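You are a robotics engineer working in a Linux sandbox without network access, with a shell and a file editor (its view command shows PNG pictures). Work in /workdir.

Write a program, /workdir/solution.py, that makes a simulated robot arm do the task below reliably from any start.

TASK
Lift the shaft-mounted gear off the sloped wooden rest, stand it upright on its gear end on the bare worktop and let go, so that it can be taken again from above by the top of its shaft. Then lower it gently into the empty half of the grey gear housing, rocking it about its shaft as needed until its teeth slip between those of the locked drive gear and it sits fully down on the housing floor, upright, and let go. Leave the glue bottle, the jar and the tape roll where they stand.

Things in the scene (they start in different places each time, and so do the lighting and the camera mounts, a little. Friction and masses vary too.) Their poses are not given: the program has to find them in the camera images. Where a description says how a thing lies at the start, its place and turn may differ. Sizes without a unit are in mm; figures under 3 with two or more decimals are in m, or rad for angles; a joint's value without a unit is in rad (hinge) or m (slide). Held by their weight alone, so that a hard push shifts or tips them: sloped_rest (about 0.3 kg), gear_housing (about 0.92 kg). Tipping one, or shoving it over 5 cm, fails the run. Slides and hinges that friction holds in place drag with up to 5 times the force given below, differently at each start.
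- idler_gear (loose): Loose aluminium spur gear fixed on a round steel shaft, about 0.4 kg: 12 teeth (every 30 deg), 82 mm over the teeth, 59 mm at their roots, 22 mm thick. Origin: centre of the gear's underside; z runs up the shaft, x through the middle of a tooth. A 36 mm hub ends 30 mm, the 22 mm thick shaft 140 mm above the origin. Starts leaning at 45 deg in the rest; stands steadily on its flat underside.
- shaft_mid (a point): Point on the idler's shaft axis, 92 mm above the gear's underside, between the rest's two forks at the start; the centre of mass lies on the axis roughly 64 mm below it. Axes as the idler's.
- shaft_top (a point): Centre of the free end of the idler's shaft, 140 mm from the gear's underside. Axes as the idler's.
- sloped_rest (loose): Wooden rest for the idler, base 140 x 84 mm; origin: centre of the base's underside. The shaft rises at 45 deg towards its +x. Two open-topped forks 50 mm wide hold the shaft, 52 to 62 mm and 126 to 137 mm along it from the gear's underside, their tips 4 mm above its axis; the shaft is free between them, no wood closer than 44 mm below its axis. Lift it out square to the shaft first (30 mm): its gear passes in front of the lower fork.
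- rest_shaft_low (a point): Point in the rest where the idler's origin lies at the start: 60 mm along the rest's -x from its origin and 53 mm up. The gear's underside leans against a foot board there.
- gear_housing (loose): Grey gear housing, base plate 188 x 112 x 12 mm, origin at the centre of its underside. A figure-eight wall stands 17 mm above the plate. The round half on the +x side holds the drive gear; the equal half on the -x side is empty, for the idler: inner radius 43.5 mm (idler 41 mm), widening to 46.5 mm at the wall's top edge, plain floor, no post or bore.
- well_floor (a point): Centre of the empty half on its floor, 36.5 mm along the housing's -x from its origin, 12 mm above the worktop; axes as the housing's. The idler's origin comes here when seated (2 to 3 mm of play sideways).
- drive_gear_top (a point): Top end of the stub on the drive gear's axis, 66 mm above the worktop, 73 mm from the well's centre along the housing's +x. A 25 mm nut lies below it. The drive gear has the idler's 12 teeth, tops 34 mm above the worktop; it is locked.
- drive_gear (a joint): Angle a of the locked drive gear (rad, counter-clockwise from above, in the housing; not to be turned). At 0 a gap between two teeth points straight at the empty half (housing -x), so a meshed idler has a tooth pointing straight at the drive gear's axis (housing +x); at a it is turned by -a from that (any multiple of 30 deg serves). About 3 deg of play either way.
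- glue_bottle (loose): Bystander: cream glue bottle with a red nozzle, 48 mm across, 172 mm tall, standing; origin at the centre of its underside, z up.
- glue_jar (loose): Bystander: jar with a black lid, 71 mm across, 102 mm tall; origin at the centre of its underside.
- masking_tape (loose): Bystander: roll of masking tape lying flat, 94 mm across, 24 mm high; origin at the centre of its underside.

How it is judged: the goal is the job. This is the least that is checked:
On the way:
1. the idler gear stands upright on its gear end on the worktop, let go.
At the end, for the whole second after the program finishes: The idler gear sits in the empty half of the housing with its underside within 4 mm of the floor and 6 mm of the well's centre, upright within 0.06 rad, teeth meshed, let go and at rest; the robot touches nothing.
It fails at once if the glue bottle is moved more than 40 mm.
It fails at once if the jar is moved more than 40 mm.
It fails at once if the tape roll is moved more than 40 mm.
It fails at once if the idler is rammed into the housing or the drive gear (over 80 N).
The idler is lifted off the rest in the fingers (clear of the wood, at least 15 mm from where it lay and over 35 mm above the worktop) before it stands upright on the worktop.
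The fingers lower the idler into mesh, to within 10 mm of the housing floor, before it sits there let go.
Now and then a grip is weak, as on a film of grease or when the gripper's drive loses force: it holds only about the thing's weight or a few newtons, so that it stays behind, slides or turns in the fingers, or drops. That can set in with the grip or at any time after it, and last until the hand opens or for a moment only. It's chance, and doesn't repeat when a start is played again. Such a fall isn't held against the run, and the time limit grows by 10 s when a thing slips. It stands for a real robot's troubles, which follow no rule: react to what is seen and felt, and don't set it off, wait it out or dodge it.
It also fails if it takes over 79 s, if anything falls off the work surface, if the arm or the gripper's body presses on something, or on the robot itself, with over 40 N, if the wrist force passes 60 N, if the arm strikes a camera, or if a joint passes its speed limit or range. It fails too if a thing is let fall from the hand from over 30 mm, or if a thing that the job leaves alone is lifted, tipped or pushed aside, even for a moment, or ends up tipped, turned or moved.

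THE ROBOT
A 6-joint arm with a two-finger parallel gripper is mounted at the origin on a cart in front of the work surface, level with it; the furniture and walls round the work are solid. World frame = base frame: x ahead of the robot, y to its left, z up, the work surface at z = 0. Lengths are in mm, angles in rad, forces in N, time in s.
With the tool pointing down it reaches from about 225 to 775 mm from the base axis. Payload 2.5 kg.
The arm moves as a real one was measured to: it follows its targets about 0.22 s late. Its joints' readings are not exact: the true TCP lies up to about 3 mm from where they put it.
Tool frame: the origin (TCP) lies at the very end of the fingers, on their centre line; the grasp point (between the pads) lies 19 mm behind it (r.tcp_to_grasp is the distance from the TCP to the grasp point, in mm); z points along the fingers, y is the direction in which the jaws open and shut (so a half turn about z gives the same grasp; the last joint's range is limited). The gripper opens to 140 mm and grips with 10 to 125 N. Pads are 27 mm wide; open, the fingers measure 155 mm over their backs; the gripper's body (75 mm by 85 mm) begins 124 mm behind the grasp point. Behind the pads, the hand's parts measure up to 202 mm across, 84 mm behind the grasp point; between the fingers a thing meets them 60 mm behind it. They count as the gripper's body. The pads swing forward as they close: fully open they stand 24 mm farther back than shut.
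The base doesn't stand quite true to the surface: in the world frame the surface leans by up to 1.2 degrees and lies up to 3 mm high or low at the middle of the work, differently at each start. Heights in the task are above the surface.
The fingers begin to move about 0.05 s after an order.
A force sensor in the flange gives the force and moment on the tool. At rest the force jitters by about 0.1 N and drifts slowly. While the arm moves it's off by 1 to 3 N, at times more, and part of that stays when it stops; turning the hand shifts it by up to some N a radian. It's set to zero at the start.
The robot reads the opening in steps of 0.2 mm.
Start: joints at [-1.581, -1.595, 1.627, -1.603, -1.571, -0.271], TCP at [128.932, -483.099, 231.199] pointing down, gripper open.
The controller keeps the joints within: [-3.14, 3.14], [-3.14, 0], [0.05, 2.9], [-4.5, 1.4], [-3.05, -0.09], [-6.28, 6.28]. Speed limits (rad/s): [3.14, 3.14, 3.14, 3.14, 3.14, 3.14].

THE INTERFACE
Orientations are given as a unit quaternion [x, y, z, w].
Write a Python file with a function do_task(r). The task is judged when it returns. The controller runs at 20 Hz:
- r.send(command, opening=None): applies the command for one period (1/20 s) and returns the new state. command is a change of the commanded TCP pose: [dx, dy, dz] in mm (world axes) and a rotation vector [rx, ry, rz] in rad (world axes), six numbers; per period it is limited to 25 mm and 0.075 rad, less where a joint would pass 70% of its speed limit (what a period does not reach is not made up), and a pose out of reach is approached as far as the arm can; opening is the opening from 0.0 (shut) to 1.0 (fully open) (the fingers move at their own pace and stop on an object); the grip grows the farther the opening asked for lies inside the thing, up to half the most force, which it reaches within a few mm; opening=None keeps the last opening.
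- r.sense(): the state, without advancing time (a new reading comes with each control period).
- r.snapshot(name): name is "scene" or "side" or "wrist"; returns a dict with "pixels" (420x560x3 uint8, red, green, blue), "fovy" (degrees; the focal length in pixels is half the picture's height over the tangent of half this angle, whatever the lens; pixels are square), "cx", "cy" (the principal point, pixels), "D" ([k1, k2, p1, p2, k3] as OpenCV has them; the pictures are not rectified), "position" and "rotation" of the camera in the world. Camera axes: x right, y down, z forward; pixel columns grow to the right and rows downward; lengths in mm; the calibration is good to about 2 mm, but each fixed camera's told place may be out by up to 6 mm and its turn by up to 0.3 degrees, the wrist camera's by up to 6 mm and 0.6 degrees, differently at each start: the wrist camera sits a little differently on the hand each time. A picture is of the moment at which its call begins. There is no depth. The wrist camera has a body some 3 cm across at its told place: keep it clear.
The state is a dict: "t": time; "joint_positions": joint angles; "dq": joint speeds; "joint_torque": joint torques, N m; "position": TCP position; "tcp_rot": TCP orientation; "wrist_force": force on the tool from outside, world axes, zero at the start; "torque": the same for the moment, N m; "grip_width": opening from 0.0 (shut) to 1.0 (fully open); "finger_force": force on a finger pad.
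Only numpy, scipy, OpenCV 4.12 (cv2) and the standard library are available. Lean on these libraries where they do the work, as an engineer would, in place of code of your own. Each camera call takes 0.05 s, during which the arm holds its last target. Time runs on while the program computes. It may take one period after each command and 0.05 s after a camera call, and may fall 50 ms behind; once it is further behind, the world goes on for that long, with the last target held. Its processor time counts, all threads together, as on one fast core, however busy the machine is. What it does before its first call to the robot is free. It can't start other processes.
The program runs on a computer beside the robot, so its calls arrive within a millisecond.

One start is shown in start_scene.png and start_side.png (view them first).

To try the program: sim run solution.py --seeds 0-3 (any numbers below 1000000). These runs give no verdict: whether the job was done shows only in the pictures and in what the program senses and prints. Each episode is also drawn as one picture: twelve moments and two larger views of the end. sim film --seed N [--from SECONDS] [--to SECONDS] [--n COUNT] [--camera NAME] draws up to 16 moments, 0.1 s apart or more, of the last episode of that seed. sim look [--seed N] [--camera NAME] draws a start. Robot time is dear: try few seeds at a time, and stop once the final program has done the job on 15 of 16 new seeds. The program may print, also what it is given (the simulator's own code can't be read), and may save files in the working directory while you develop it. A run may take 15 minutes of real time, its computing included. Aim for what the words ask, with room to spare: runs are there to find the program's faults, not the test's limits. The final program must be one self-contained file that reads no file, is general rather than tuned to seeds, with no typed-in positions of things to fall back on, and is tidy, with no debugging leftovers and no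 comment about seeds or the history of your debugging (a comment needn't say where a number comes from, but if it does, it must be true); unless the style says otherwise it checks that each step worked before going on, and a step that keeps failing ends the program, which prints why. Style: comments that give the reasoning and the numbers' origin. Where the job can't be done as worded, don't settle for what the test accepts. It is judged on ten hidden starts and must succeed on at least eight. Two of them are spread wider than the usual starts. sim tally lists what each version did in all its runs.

View /workdir/start_scene.png

View /workdir/start_side.png

```bash
cd /workdir; ls -la; sim --help; sim run --help; sim look --help; sim film --help; nproc; python3 -V; pip list 2>/dev/null
```

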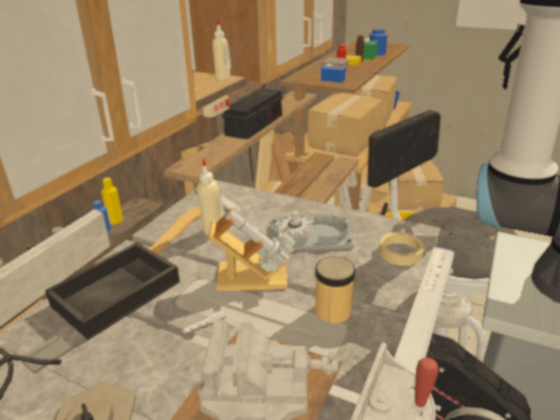

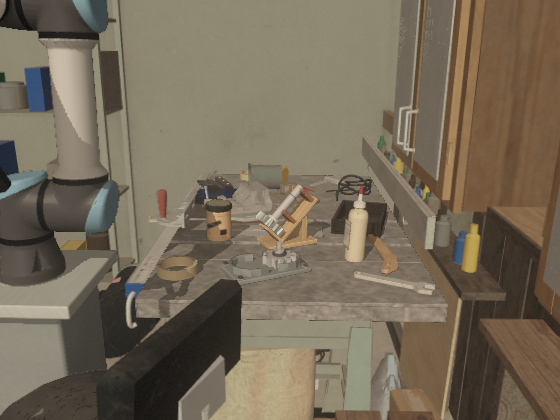

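```text
total 596
drwxr-xr-x  3 agent agent   4096 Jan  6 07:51 .
drwxr-xr-x 23 root  root    4096 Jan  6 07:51 ..
drwxr-xr-x  2 agent agent   4096 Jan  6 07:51 pics
-rw-r--r--  1 agent agent 283215 Jan  1  1970 start_scene.png
-rw-r--r--  1 agent agent 311080 Jan  1  1970 start_side.png
usage: sim [-h] {run,look,film,tally} ...

positional arguments:
  {run,look,film,tally}

options:
  -h, --help            show this help message and exit
usage: sim run [-h] [--seeds SEEDS] [--film] program

positional arguments:
  program

options:
  -h, --help     show this help message and exit
  --seeds SEEDS
  --film
usage: sim look [-h] [--seed SEED] [--camera CAMERA]

options:
  -h, --help       show this help message and exit
  --seed SEED
  --camera CAMERA
usage: sim film [-h] [--seed SEED] [--from START] [--to STOP] [--n N]
                [--camera CAMERA]

options:
  -h, --help       show this help message and exit
  --seed SEED
  --from START
  --to STOP
  --n N
  --camera CAMERA
4
Python 3.13.15
```

```bash
cd /workdir; for s in 0 1 2 3 4 5; do sim look --seed $s; done; sim look --seed 0 --camera wrist; ls pics; python3 -c "import numpy,scipy,cv2;print(numpy.__version__,scipy.__version__,cv2.__version__)"; python3 -c "import matplotlib"; sim tally
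```

```text
picture: /workdir/pics/look_1.png
picture: /workdir/pics/look_2.png
picture: /workdir/pics/look_3.png
picture: /workdir/pics/look_4.png
picture: /workdir/pics/look_5.png
picture: /workdir/pics/look_6.png
picture: /workdir/pics/look_7.png
look_1.png
look_2.png
look_3.png
look_4.png
look_5.png
look_6.png
look_7.png
2.3.5 1.16.1 4.12.0
no runs yet
Traceback (most recent call last):
  File "<string>", line 1, in <module>
    import matplotlib
ModuleNotFoundError: No module named 'matplotlib'
```

```bash
cd /workdir; python3 -c "
import cv2,numpy as np
ims=[cv2.imread(f'pics/look_{i}.png') for i in range(1,8)]
print([i.shape for i in ims])
cv2.imwrite('m.png',np.vstack([np.hstack(ims[0:3]),np.hstack(ims[3:6])]))
"
```

View /workdir/m.png

View /workdir/pics/look_7.png

```text
[(420, 560, 3), (420, 560, 3), (420, 560, 3), (420, 560, 3), (420, 560, 3), (420, 560, 3), (420, 560, 3)]
```

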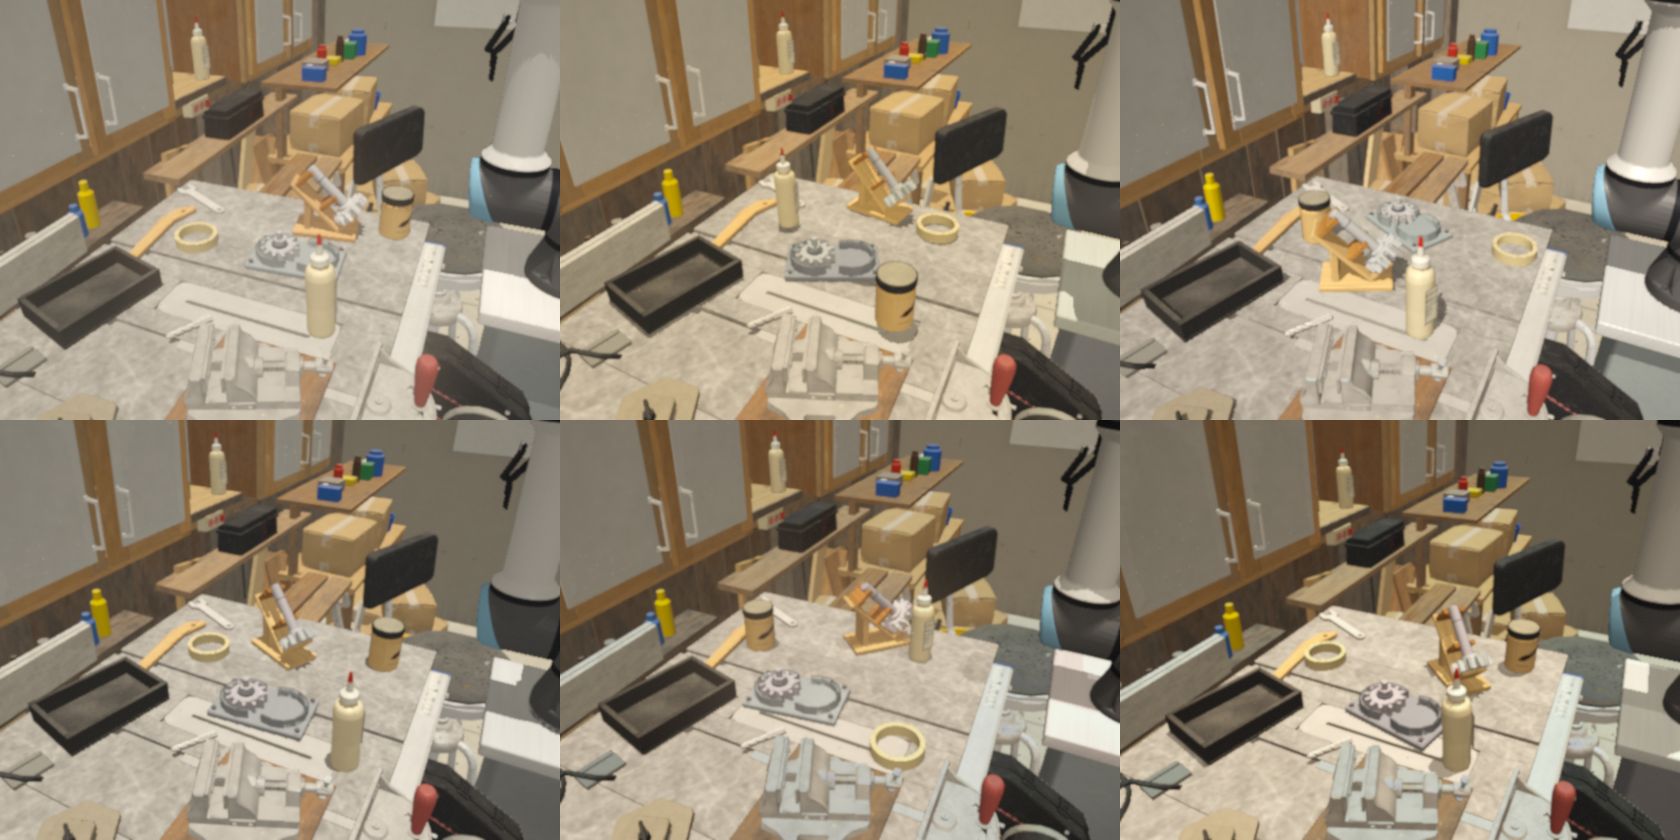

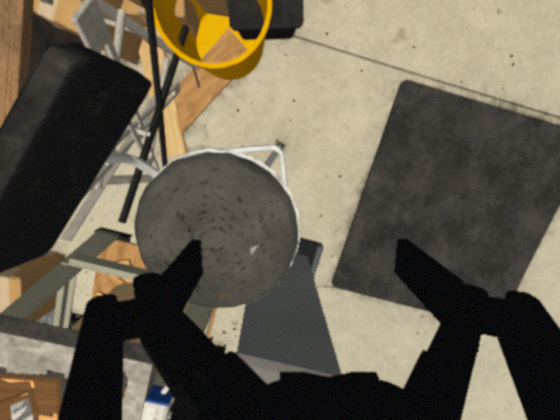

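```bash
cd /workdir; mkdir -p d; cat > probe.py <<'E'
import numpy as np, pickle, time
from scipy.spatial.transform import Rotation as R
def do_task(r):
    np.set_printoptions(precision=3,suppress=True)
    s=r.sense(); print(s, r.tcp_to_grasp, [a for a in dir(r) if not a.startswith('_')])
    out=[];log=[]
    def snap(n):
        c=r.snapshot(n); c=dict(c); c['name']=n; c['state']=r.sense(); out.append(c); return c
    for n in ('scene','side','wrist'):
        c=snap(n); print(n,{k:v for k,v in c.items() if k not in('pixels','state')})
    R0=R.from_quat(s['tcp_rot']); p0=np.array(s['position'])
    print(R0.as_matrix())
    rc=np.array(c['rotation']); Rc=R.from_quat(rc) if rc.size==4 else R.from_matrix(rc.reshape(3,3))
    print('cam in tool',R0.inv().apply(np.array(c['position'])-p0),(R0.inv()*Rc).as_matrix())
    cur=[p0,R0]
    def go(p,Rt,T,op=None):
        n=int(T*20); a,b=cur; rv=(Rt*b.inv()).as_rotvec(); d=np.array(p)-a
        u=np.linspace(0,1,n+1); u=u*u*(3-2*u)
        for k in np.diff(u): log.append(r.send(list(d*k)+list(rv*k),op))
        for k in range(10): log.append(r.send([0]*6))
        cur[:]=[np.array(p,float),Rt]
        s=r.sense(); print(round(s['t'],2),np.array(s['position']),np.array(s['joint_positions']),np.array(s['wrist_force']))
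    Rz=lambda a:R.from_rotvec([0,0,a])
    go([380,-330,330],Rz(.7)*R0,1.5); snap('wrist')
    go([450,-100,330],Rz(1.31)*R0,1.5); snap('wrist')
    go([550,-100,330],Rz(1.31)*R0,1); snap('wrist')
    go([550,50,330],Rz(1.31)*R0,1); snap('wrist')
    go([550,-100,230],Rz(1.31)*R0,1,0.4); snap('wrist');snap('scene');snap('side')
    pickle.dump((out,log),open('d/probe_%d.pkl'%(time.time()*1000),'wb'))
E
sim run probe.py --seeds 0; ls d
```

```text
seed 0: ran (10.3 s)
  peaks (forces smoothed over 0.04 s; joint_speed as a share of its limit): {'wrist_N': 0.96, 'joint_speed': 0.19}
  printed:
    {'t': 0.0, 'joint_positions': array([-1.581, -1.595,  1.627, -1.604, -1.571, -0.271]), 'dq': array([ 0.001, -0.001, -0.002, -0.001, -0.002,  0.   ]), 'joint_torque': array([ -0.154, -22.264, -23.739,  -2.673,  -0.004,   0.004]), 'position': array([ 128.932, -483.099,  231.199]), 'tcp_rot': array([ 0.793, -0.609, -0.   ,  0.   ]), 'wrist_force': array([0., 0., 0.]), 'torque': array([-0.   , -0.001,  0.001]), 'finger_force': 0.0, 'grip_width': 0.999242857142857} 18.8 ['PlanningError', 'send', 'sense', 'snapshot', 'tcp_to_grasp']
    scene {'fovy': 47.79630922340953, 'cx': 277.05483898003286, 'cy': 205.01242218315068, 'D': array([-0.037,  0.   ,  0.   ,  0.   ,  0.   ]), 'position': array([209.061, 874.91 , 586.465]), 'rotation': array([-0.169,  0.848, -0.49 ,  0.113]), 'name': 'scene'}
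    side {'fovy': 43.01561821573988, 'cx': 280.6065357565867, 'cy': 217.58588120224772, 'D': array([-0.027,  0.   ,  0.   ,  0.   ,  0.   ]), 'position': array([  586.135, -1137.685,   487.448]), 'rotation': array([ 0.801, -0.003, -0.012, -0.599]), 'name': 'side'}
    wrist {'fovy': 71.46231399485158, 'cx': 277.98570053988055, 'cy': 209.98535398900913, 'D': array([0.018, 0.   , 0.   , 0.   , 0.   ]), 'position': array([ 161.75 , -556.534,  456.023]), 'rotation': array([-0.129,  0.985,  0.118, -0.015]), 'name': 'wrist'}
    [[ 0.258 -0.966 -0.   ]
     [-0.966 -0.258 -0.   ]
     [ 0.     0.    -1.   ]]
    cam in tool [  79.414  -12.772 -224.824] [[-0.    -0.972 -0.235]
     [ 1.    -0.     0.   ]
     [-0.    -0.235  0.972]]
    2.15 [ 379.791 -330.138  329.91 ] [-0.985 -1.565  1.344 -1.35  -1.571 -0.375] [-4.794 -0.427 -0.931]
    4.2 [ 449.95  -100.192  330.003] [-0.514 -1.667  1.441 -1.345 -1.571 -0.514] [-7.217 -3.478  0.078]
    5.75 [ 549.82  -100.001  329.984] [-0.422 -1.427  1.194 -1.338 -1.571 -0.422] [-7.389 -3.639 -0.318]
    7.3 [550.013  49.744 330.002] [-0.155 -1.443  1.213 -1.341 -1.571 -0.155] [-6.881 -3.669 -0.257]
    8.85 [550.003 -99.74  230.159] [-0.421 -1.451  1.479 -1.599 -1.571 -0.421] [-7.028 -2.931 -0.065]
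seed 0 drawn, picture: /workdir/pics/film_1_0.png
1 run
probe_1799222123933.pkl
```

```bash
cd /workdir; python3 -c "
import cv2,numpy as np,pickle,glob
out,log=pickle.load(open(glob.glob('d/probe*')[0],'rb'))
ims=[cv2.resize(c['pixels'][...,::-1],None,fx=1.6,fy=1.6,interpolation=cv2.INTER_CUBIC) for c in out[4:8]]
cv2.imwrite('m.png',np.vstack([np.hstack(ims[0:2]),np.hstack(ims[2:4])]))
for s in log[::3][:40]: print(round(s['t'],2),s['position'].round(1),s['wrist_force'].round(2),s['torque'].round(3))
"
```

View /workdir/m.png

View /workdir/pics/film_1_0.png

```text
0.2 [ 128.9 -483.1  231.2] [-0.28 -0.07 -0.26] [-0.008  0.01   0.   ]
0.35 [ 130.3 -482.2  231.7] [-0.75  0.15  0.09] [-0.062  0.095 -0.004]
0.5 [ 138.9 -477.1  235. ] [-1.24 -0.56 -0.24] [-0.058  0.115 -0.007]
0.65 [ 157.5 -466.1  242.3] [-1.8   0.65 -0.12] [-0.05   0.099  0.002]
0.8 [ 184.7 -450.   252.9] [-2.4   0.02 -0.82] [-0.041  0.114  0.011]
0.95 [ 217.8 -430.3  265.9] [-2.82 -1.09 -0.93] [-0.013  0.086  0.01 ]
1.1 [ 254.  -408.5  280.2] [-2.58 -0.09 -0.62] [-0.001  0.091  0.005]
1.25 [ 290.1 -386.5  294.4] [-3.47 -0.2  -0.01] [0.004 0.085 0.003]
1.4 [ 323.3 -366.1  307.6] [-3.47  1.25 -0.59] [0.035 0.091 0.037]
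1.55 [ 350.5 -349.1  318.4] [-3.85  0.27  0.01] [0.034 0.071 0.019]
1.7 [ 368.9 -337.4  325.6] [-4.07 -0.47 -0.07] [0.032 0.075 0.024]
1.85 [ 376.8 -332.1  328.8] [-3.96 -0.44 -0.37] [-0.003  0.123  0.015]
2.0 [ 379.2 -330.6  329.7] [-4.49 -0.73 -0.26] [-0.006  0.141  0.022]
2.15 [ 379.8 -330.1  329.9] [-4.79 -0.43 -0.93] [-0.022  0.161  0.017]
2.35 [ 380.1 -329.6  330. ] [-4.78 -1.16 -0.6 ] [-0.061  0.186  0.025]
2.5 [ 381.7 -324.5  329.9] [-5.06 -1.8  -0.47] [-0.127  0.191  0.019]
2.65 [ 386.  -310.6  329.9] [-4.64 -1.79 -0.21] [-0.112  0.198  0.019]
2.8 [ 393.1 -288.4  330. ] [-4.52 -2.01 -1.05] [-0.118  0.196  0.02 ]
2.95 [ 402.  -259.7  330. ] [-5.18 -1.83  0.48] [-0.085  0.208  0.045]
3.1 [ 412.1 -227.4  330.1] [-5.19 -1.16  0.38] [-0.08   0.215  0.031]
3.25 [ 422.3 -194.   330.1] [-6.1  -2.78  0.37] [-0.072  0.209  0.049]
3.4 [ 431.9 -162.3  330.1] [-7.24 -3.14  0.41] [-0.055  0.218  0.033]
3.55 [ 440.  -135.1  330. ] [-6.47 -3.57 -0.86] [-0.046  0.249  0.065]
3.7 [ 445.8 -115.1  330. ] [-6.9 -3.3 -0. ] [-0.047  0.22   0.056]
3.85 [ 448.7 -104.6  330. ] [-6.95 -3.56  0.12] [-0.081  0.236  0.058]
4.0 [ 449.7 -101.2  330. ] [-7.74 -3.24 -0.19] [-0.099  0.251  0.059]
4.15 [ 449.9 -100.3  330. ] [-7.45 -3.34  0.  ] [-0.118  0.253  0.063]
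4.35 [ 450. -100.  330.] [-7.28 -3.83 -0.22] [-0.11   0.265  0.061]
4.5 [ 452.8 -100.   330. ] [-7.62 -3.63 -0.08] [-0.116  0.339  0.065]
4.65 [ 462.5 -100.1  330.2] [-7.63 -3.43 -0.45] [-0.112  0.339  0.065]
4.8 [ 479.1 -100.2  330.3] [-8.01 -3.56 -0.61] [-0.105  0.303  0.045]
4.95 [ 499.5 -100.2  330.4] [-7.2  -3.29 -0.25] [-0.121  0.266  0.068]
5.1 [ 520.1 -100.3  330.3] [-8.17 -3.31 -0.84] [-0.106  0.255  0.07 ]
5.25 [ 536.7 -100.2  330.2] [-7.2  -4.68  0.  ] [-0.115  0.204  0.057]
5.4 [ 545.9 -100.1  330. ] [-7.38 -3.05 -0.66] [-0.113  0.212  0.059]
5.55 [ 548.9 -100.   330. ] [-7.28 -3.55  0.28] [-0.111  0.229  0.06 ]
5.7 [ 549.7 -100.   330. ] [-7.72 -3.43 -0.25] [-0.12   0.257  0.056]
5.9 [550.  -99.9 330. ] [-7.5  -3.81 -0.05] [-0.149  0.258  0.064]
6.05 [550.  -95.9 329.9] [-7.33 -4.43  0.  ] [-0.227  0.272  0.054]
6.2 [550.1 -81.2 329.9] [-6.98 -4.66  0.22] [-0.235  0.244  0.065]
```

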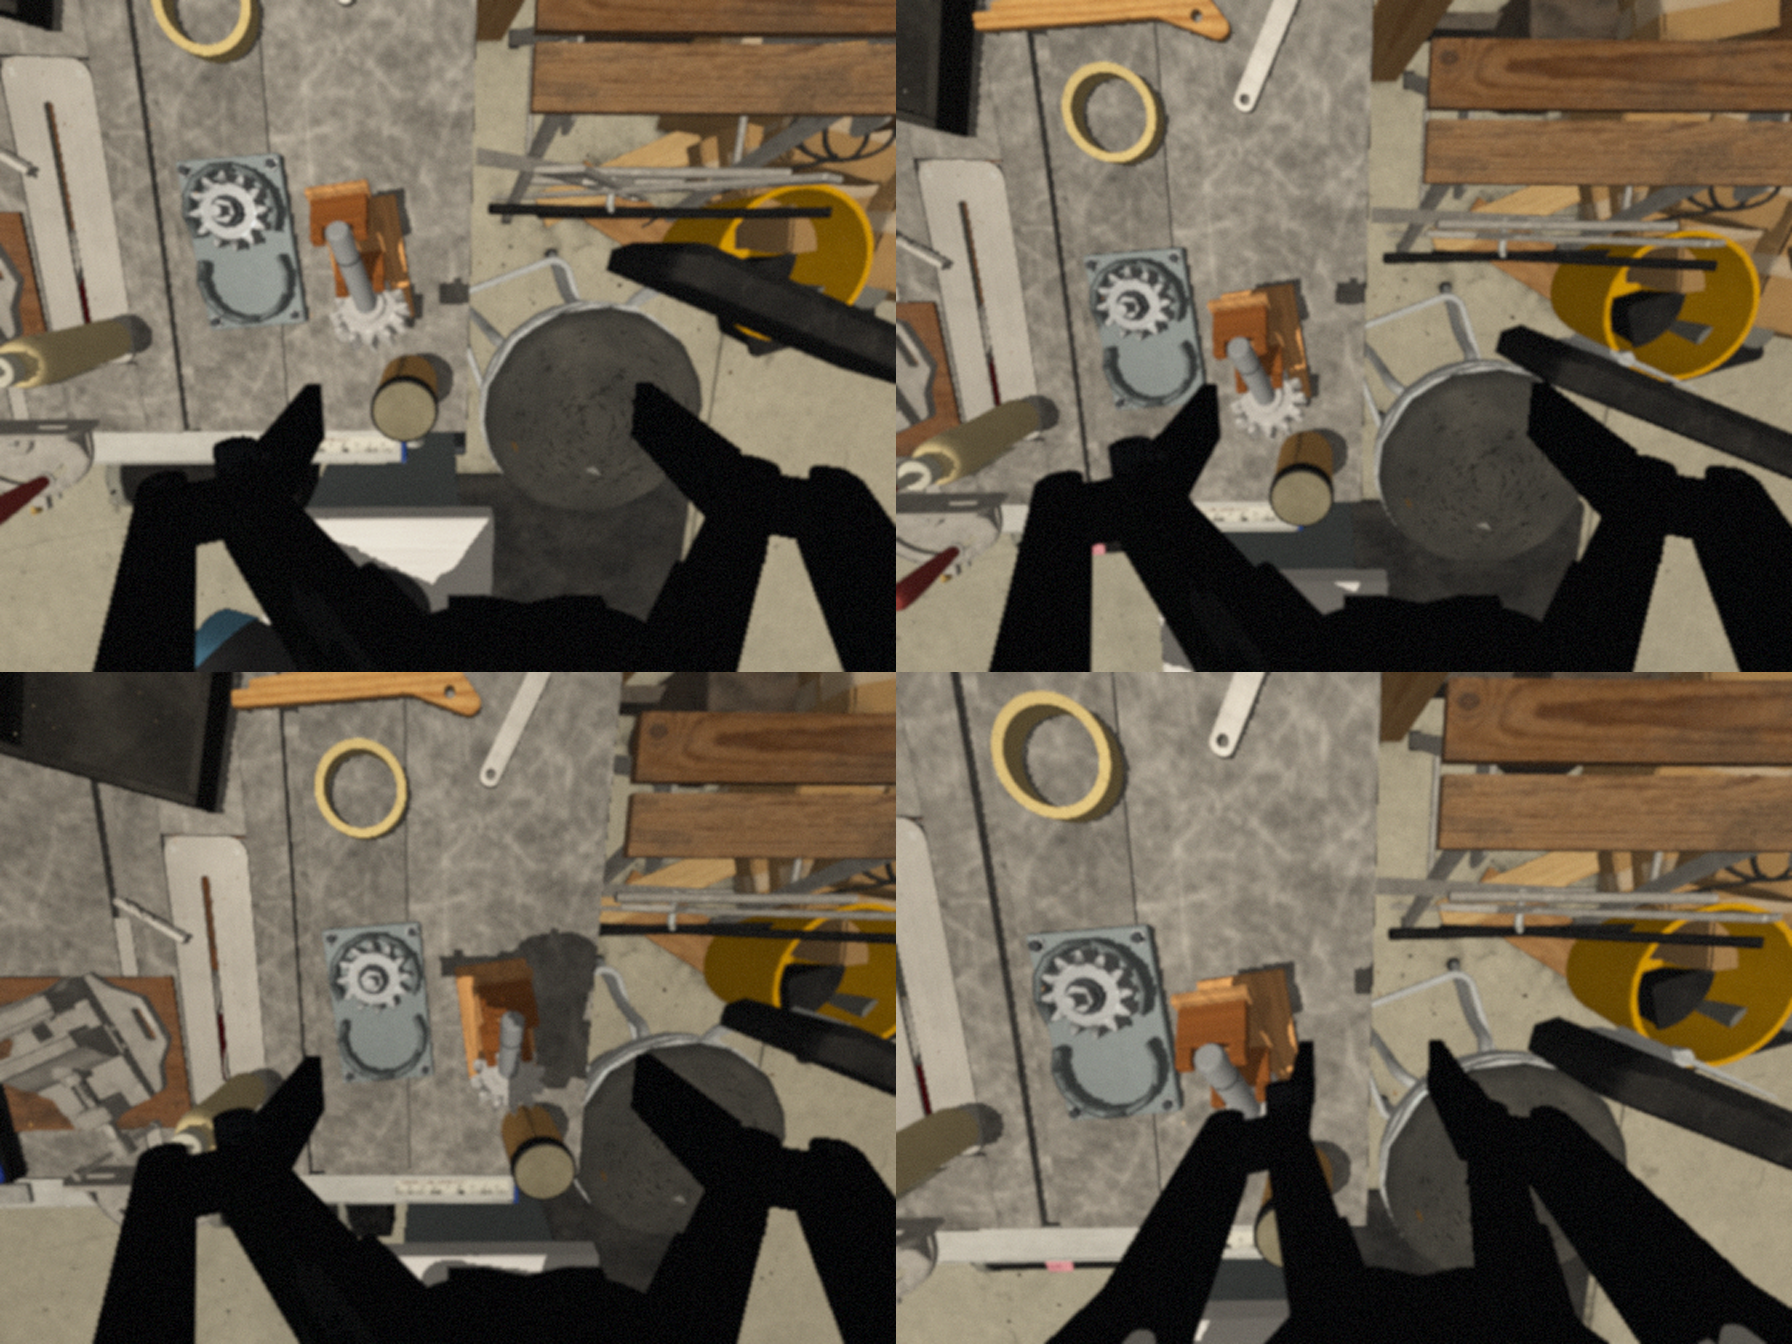

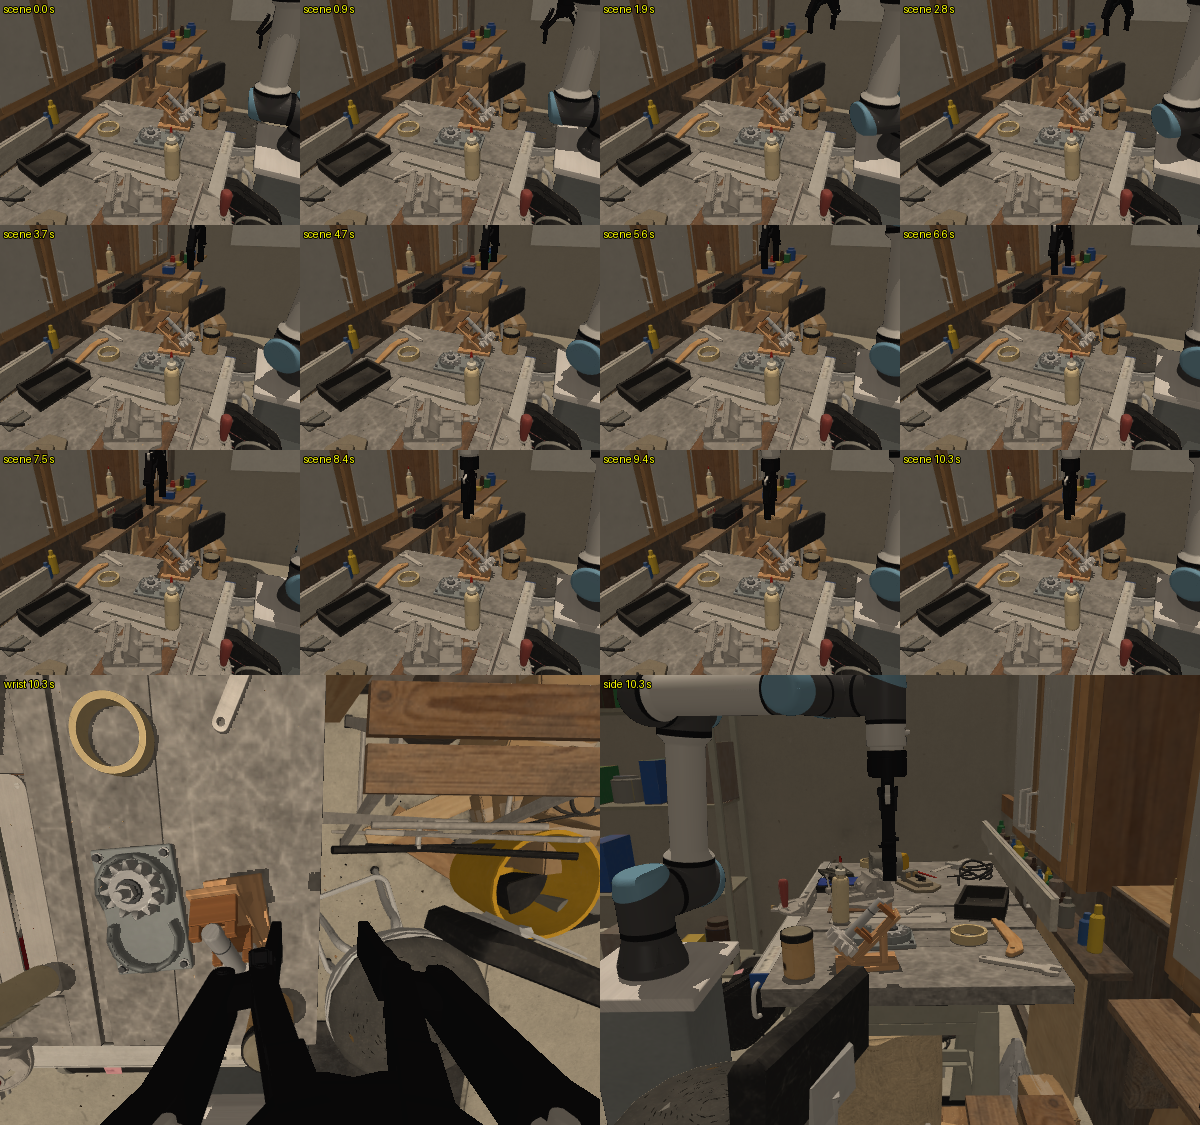

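```bash
cd /workdir; cat > u.py <<'E'
import cv2,numpy as np,pickle,glob
from scipy.spatial.transform import Rotation as R
np.set_printoptions(precision=3,suppress=True,linewidth=160)
def proj(c,P):
    f=210/np.tan(np.radians(c['fovy'])/2); X=(P-c['position'])@R.from_quat(c['rotation']).as_matrix()
    x=X[...,:2]/X[...,2:]; x=x*(1+c['D'][0]*(x**2).sum(-1,keepdims=True))
    return x*f+[c['cx'],c['cy']]
def ortho(c,z,x0=250,x1=950,y0=-200,y1=500,s=1,grid=True):
    X,Y=np.meshgrid(np.arange(x1,x0,-s),np.arange(y1,y0,-s),indexing='ij')
    uv=proj(c,np.stack([X,Y,X*0+z],-1)).astype('f4')
    im=cv2.remap(c['pixels'][...,::-1],uv,None,cv2.INTER_CUBIC).copy()
    if grid:
      for x in range(0,1000,100):
        for y in range(-500,600,100):
            p=(int((y1-y)/s),int((x1-x)/s)); cv2.circle(im,p,2,(0,0,255),-1); cv2.putText(im,f'{x},{y}',p,0,.35,(255,0,0))
    return im
E
python3 -c "
from u import *
out,log=pickle.load(open(glob.glob('d/probe*')[0],'rb'))
cv2.imwrite('m.png',np.vstack([np.hstack([ortho(out[6],0),ortho(out[4],0)]),np.hstack([ortho(out[0],0),ortho(out[1],0)])]))
"
```

View /workdir/m.png

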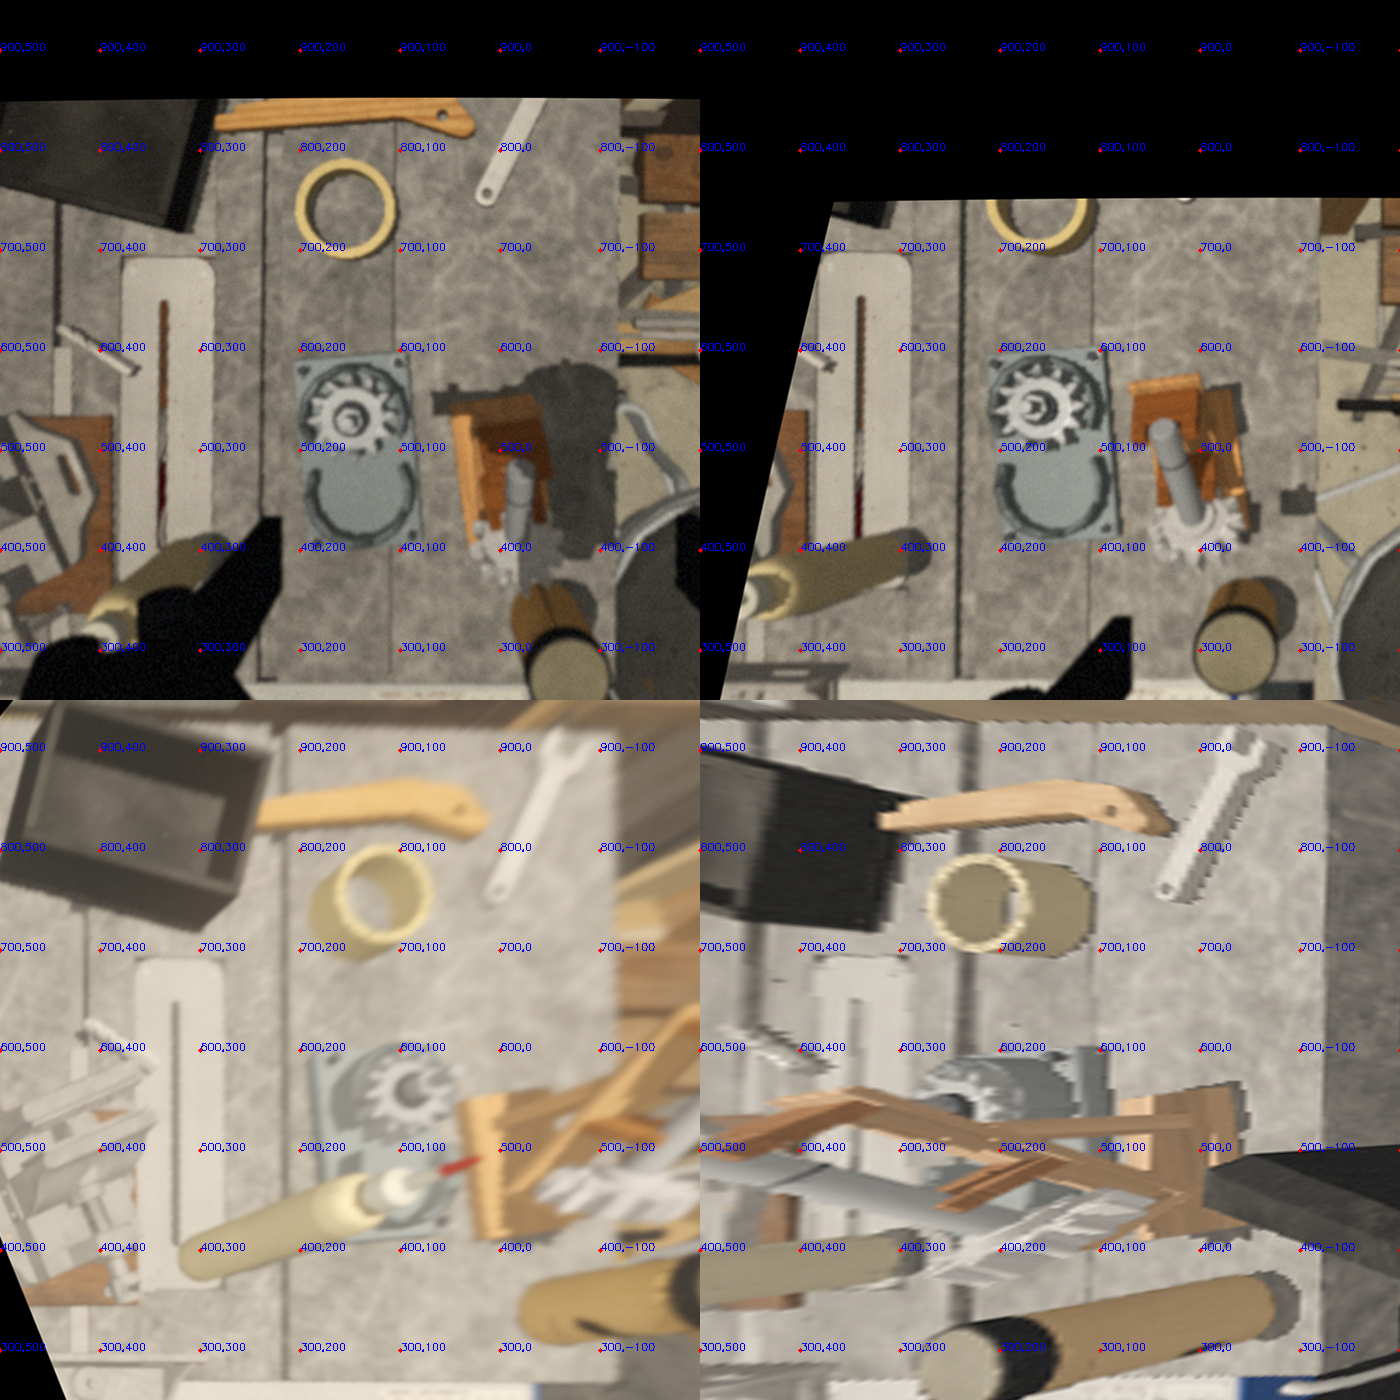

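```bash
cd /workdir; cat > probe2.py <<'E'
import numpy as np, pickle, time
from scipy.spatial.transform import Rotation as R
def do_task(r):
    np.set_printoptions(precision=3,suppress=True)
    s=r.sense()
    out=[];log=[]
    def snap(n):
        c=r.snapshot(n); c=dict(c); c['name']=n; c['state']=r.sense(); out.append(c); return c
    R0=R.from_quat(s['tcp_rot']); p0=np.array(s['position'])
    cur=[p0,R0]
    def go(p,Rt,T,op=None):
        n=int(T*20); a,b=cur; rv=(Rt*b.inv()).as_rotvec(); d=np.array(p)-a
        u=np.linspace(0,1,n+1); u=u*u*(3-2*u)
        for k in np.diff(u): log.append(r.send(list(d*k)+list(rv*k),op))
        for k in range(10): log.append(r.send([0]*6))
        cur[:]=[np.array(p,float),Rt]
        s=r.sense(); print(round(s['t'],2),np.array(s['position']),np.array(s['joint_positions']),np.array(s['wrist_force']))
        snap('wrist')
    Rz=lambda a:R.from_rotvec([0,0,a]); Ry=lambda a:R.from_rotvec([0,a,0]); Rx=lambda a:R.from_rotvec([a,0,0])
    D=R.from_matrix(np.diag([1,-1,-1]))
    go([450,-100,300],D,1.8)
    go([450,140,230],D,1)
    go([455,145,90],D,1)
    go([500,120,230],D,.8)
    go([500,-60,200],Rz(-1.57)*Ry(.6)*D,1.8)
    go([450,0,200],D,1.8)
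    go([500,60,200],Rz(1.57)*Ry(.6)*D,1.8)
    go([500,0,210],Rz(3.1)*Ry(.4)*D,1.8)
    go([550,0,190],Rz(3.2)*D,1,0.35)
    go([550,140,190],Rz(3.2)*D,1,0.16)
    pickle.dump((out,log),open('d/close.pkl','wb'))
E
sim run probe2.py --seeds 0; python3 -c "
from u import *
out,log=pickle.load(open('d/close.pkl','rb'))
ims=[cv2.resize(c['pixels'][:300,130:430,::-1],None,fx=2.2,fy=2.2,interpolation=cv2.INTER_CUBIC) for c in out[1:]]
cv2.imwrite('m.png',np.vstack([np.hstack(ims[i:i+3]) for i in (0,3,6)]))
for s in log[-70:]: print(round(s['t'],2),round(s['grip_width']*140,1),s['position'])
"
```

View /workdir/m.png

```text
seed 0: ran (20.6 s)
  peaks (forces smoothed over 0.04 s; joint_speed as a share of its limit): {'wrist_N': 1.33, 'joint_speed': 0.56}
  printed:
    2.3 [ 449.812 -100.242  299.954] [-0.514 -1.681  1.531 -1.421 -1.571 -0.513] [-7.736 -3.314 -0.35 ]
    3.85 [450.016 139.581 230.114] [ 0.012 -1.665  1.696 -1.602 -1.571  0.012] [-7.114 -3.937 -0.07 ]
    5.4 [454.987 144.987  90.233] [ 0.024 -1.576  1.979 -1.974 -1.571  0.024] [-7.285 -3.247  0.083]
    6.75 [499.922 120.064 229.635] [-0.028 -1.56   1.597 -1.608 -1.571 -0.028] [-7.037 -2.939 -0.277]
    9.1 [499.999 -59.896 200.012] [-0.711 -1.415  1.564 -1.3   -1.129  0.762] [ 1.082 -0.65   3.323]
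    11.45 [450.026  -0.024 200.006] [-0.303 -1.713  1.815 -1.672 -1.571 -0.302] [-7.257 -3.7   -0.48 ]
    13.8 [499.964  59.974 199.991] [ 0.229 -1.422  1.638 -1.632 -2.153 -1.294] [ -4.373 -11.842   3.209]
    16.15 [500.      0.019 209.985] [-0.359 -1.898  2.093 -2.148 -1.449 -3.434] [ 3.869 -8.477  1.94 ]
    17.7 [549.922  -0.005 190.017] [-0.246 -1.466  1.598 -1.704 -1.571 -3.446] [ 3.865 -8.873 -0.462]
    19.25 [550.004 139.759 189.999] [ 0.01  -1.423  1.55  -1.697 -1.571 -3.19 ] [ 4.646 -8.707 -0.061]
seed 0 drawn, picture: /workdir/pics/film_2_0.png
1 run
15.7 139.9 [499.846   1.719 209.247]
15.75 139.9 [499.894   1.086 209.469]
15.8 139.9 [499.931   0.66  209.639]
15.85 139.9 [499.956   0.391 209.757]
15.9 139.9 [499.974   0.231 209.844]
15.95 139.9 [499.985   0.134 209.904]
16.0 139.9 [499.988   0.083 209.929]
16.05 139.9 [499.996   0.048 209.963]
16.1 139.9 [500.02    0.015 209.998]
16.15 139.9 [500.      0.019 209.985]
16.25 139.9 [500.002   0.005 209.999]
16.3 130.2 [500.017   0.017 209.985]
16.35 117.7 [500.146   0.048 209.832]
16.4 105.1 [500.545   0.041 209.709]
16.45 92.7 [501.306   0.023 209.444]
16.5 80.2 [502.494   0.01  209.003]
16.55 67.6 [504.126  -0.011 208.398]
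16.6 55.1 [506.198  -0.04  207.643]
16.65 49.3 [508.664  -0.068 206.727]
16.7 49.0 [511.481  -0.111 205.682]
16.75 49.0 [514.582  -0.146 204.52 ]
16.8 49.0 [517.906  -0.179 203.256]
16.85 49.0 [521.38   -0.212 201.922]
16.9 49.0 [524.938  -0.236 200.549]
16.95 49.0 [528.491  -0.247 199.146]
17.0 49.0 [531.981  -0.252 197.758]
17.05 49.0 [535.31   -0.247 196.398]
17.1 49.0 [538.418  -0.236 195.108]
17.15 49.0 [541.222  -0.22  193.915]
17.2 49.0 [543.65   -0.19  192.857]
17.25 49.0 [545.632  -0.159 191.962]
17.3 49.0 [547.116  -0.126 191.265]
17.35 49.0 [548.135  -0.09  190.77 ]
17.4 49.0 [548.812  -0.064 190.455]
17.45 49.0 [549.239  -0.044 190.324]
17.5 49.0 [549.521  -0.024 190.186]
17.55 49.0 [549.696  -0.017 190.095]
17.6 49.0 [549.808  -0.009 190.052]
17.65 49.0 [549.876  -0.004 190.025]
17.7 49.0 [549.922  -0.005 190.017]
17.8 49.0 [549.986  -0.005 190.006]
17.85 39.1 [549.981   0.076 190.   ]
17.9 26.7 [549.989   0.504 189.994]
17.95 22.6 [549.996   1.652 189.986]
18.0 22.4 [550.016   3.815 189.978]
18.05 22.4 [550.044   7.166 189.972]
18.1 22.4 [550.085  11.734 189.978]
18.15 22.4 [550.137  17.491 189.977]
18.2 22.4 [550.202  24.345 189.979]
18.25 22.4 [550.274  32.14  189.983]
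18.3 22.4 [550.346  40.73  189.993]
18.35 22.4 [550.411  49.917 190.   ]
18.4 22.4 [550.465  59.523 190.012]
18.45 22.4 [550.503  69.351 190.011]
18.5 22.4 [550.527  79.194 190.023]
18.55 22.4 [550.512  88.853 190.018]
18.6 22.4 [550.508  98.113 190.025]
18.65 22.4 [550.476 106.771 190.029]
18.7 22.4 [550.416 114.624 190.026]
18.75 22.4 [550.346 121.46  190.023]
18.8 22.4 [550.268 127.065 190.017]
18.85 22.4 [550.206 131.313 190.016]
18.9 22.4 [550.136 134.305 190.003]
18.95 22.4 [550.079 136.318 189.995]
19.0 22.4 [550.052 137.642 189.993]
19.05 22.4 [550.027 138.493 189.994]
19.1 22.4 [550.015 139.049 189.994]
19.15 22.4 [550.009 139.395 189.996]
19.2 22.4 [550.003 139.62  189.993]
19.25 22.4 [550.004 139.759 189.999]
```

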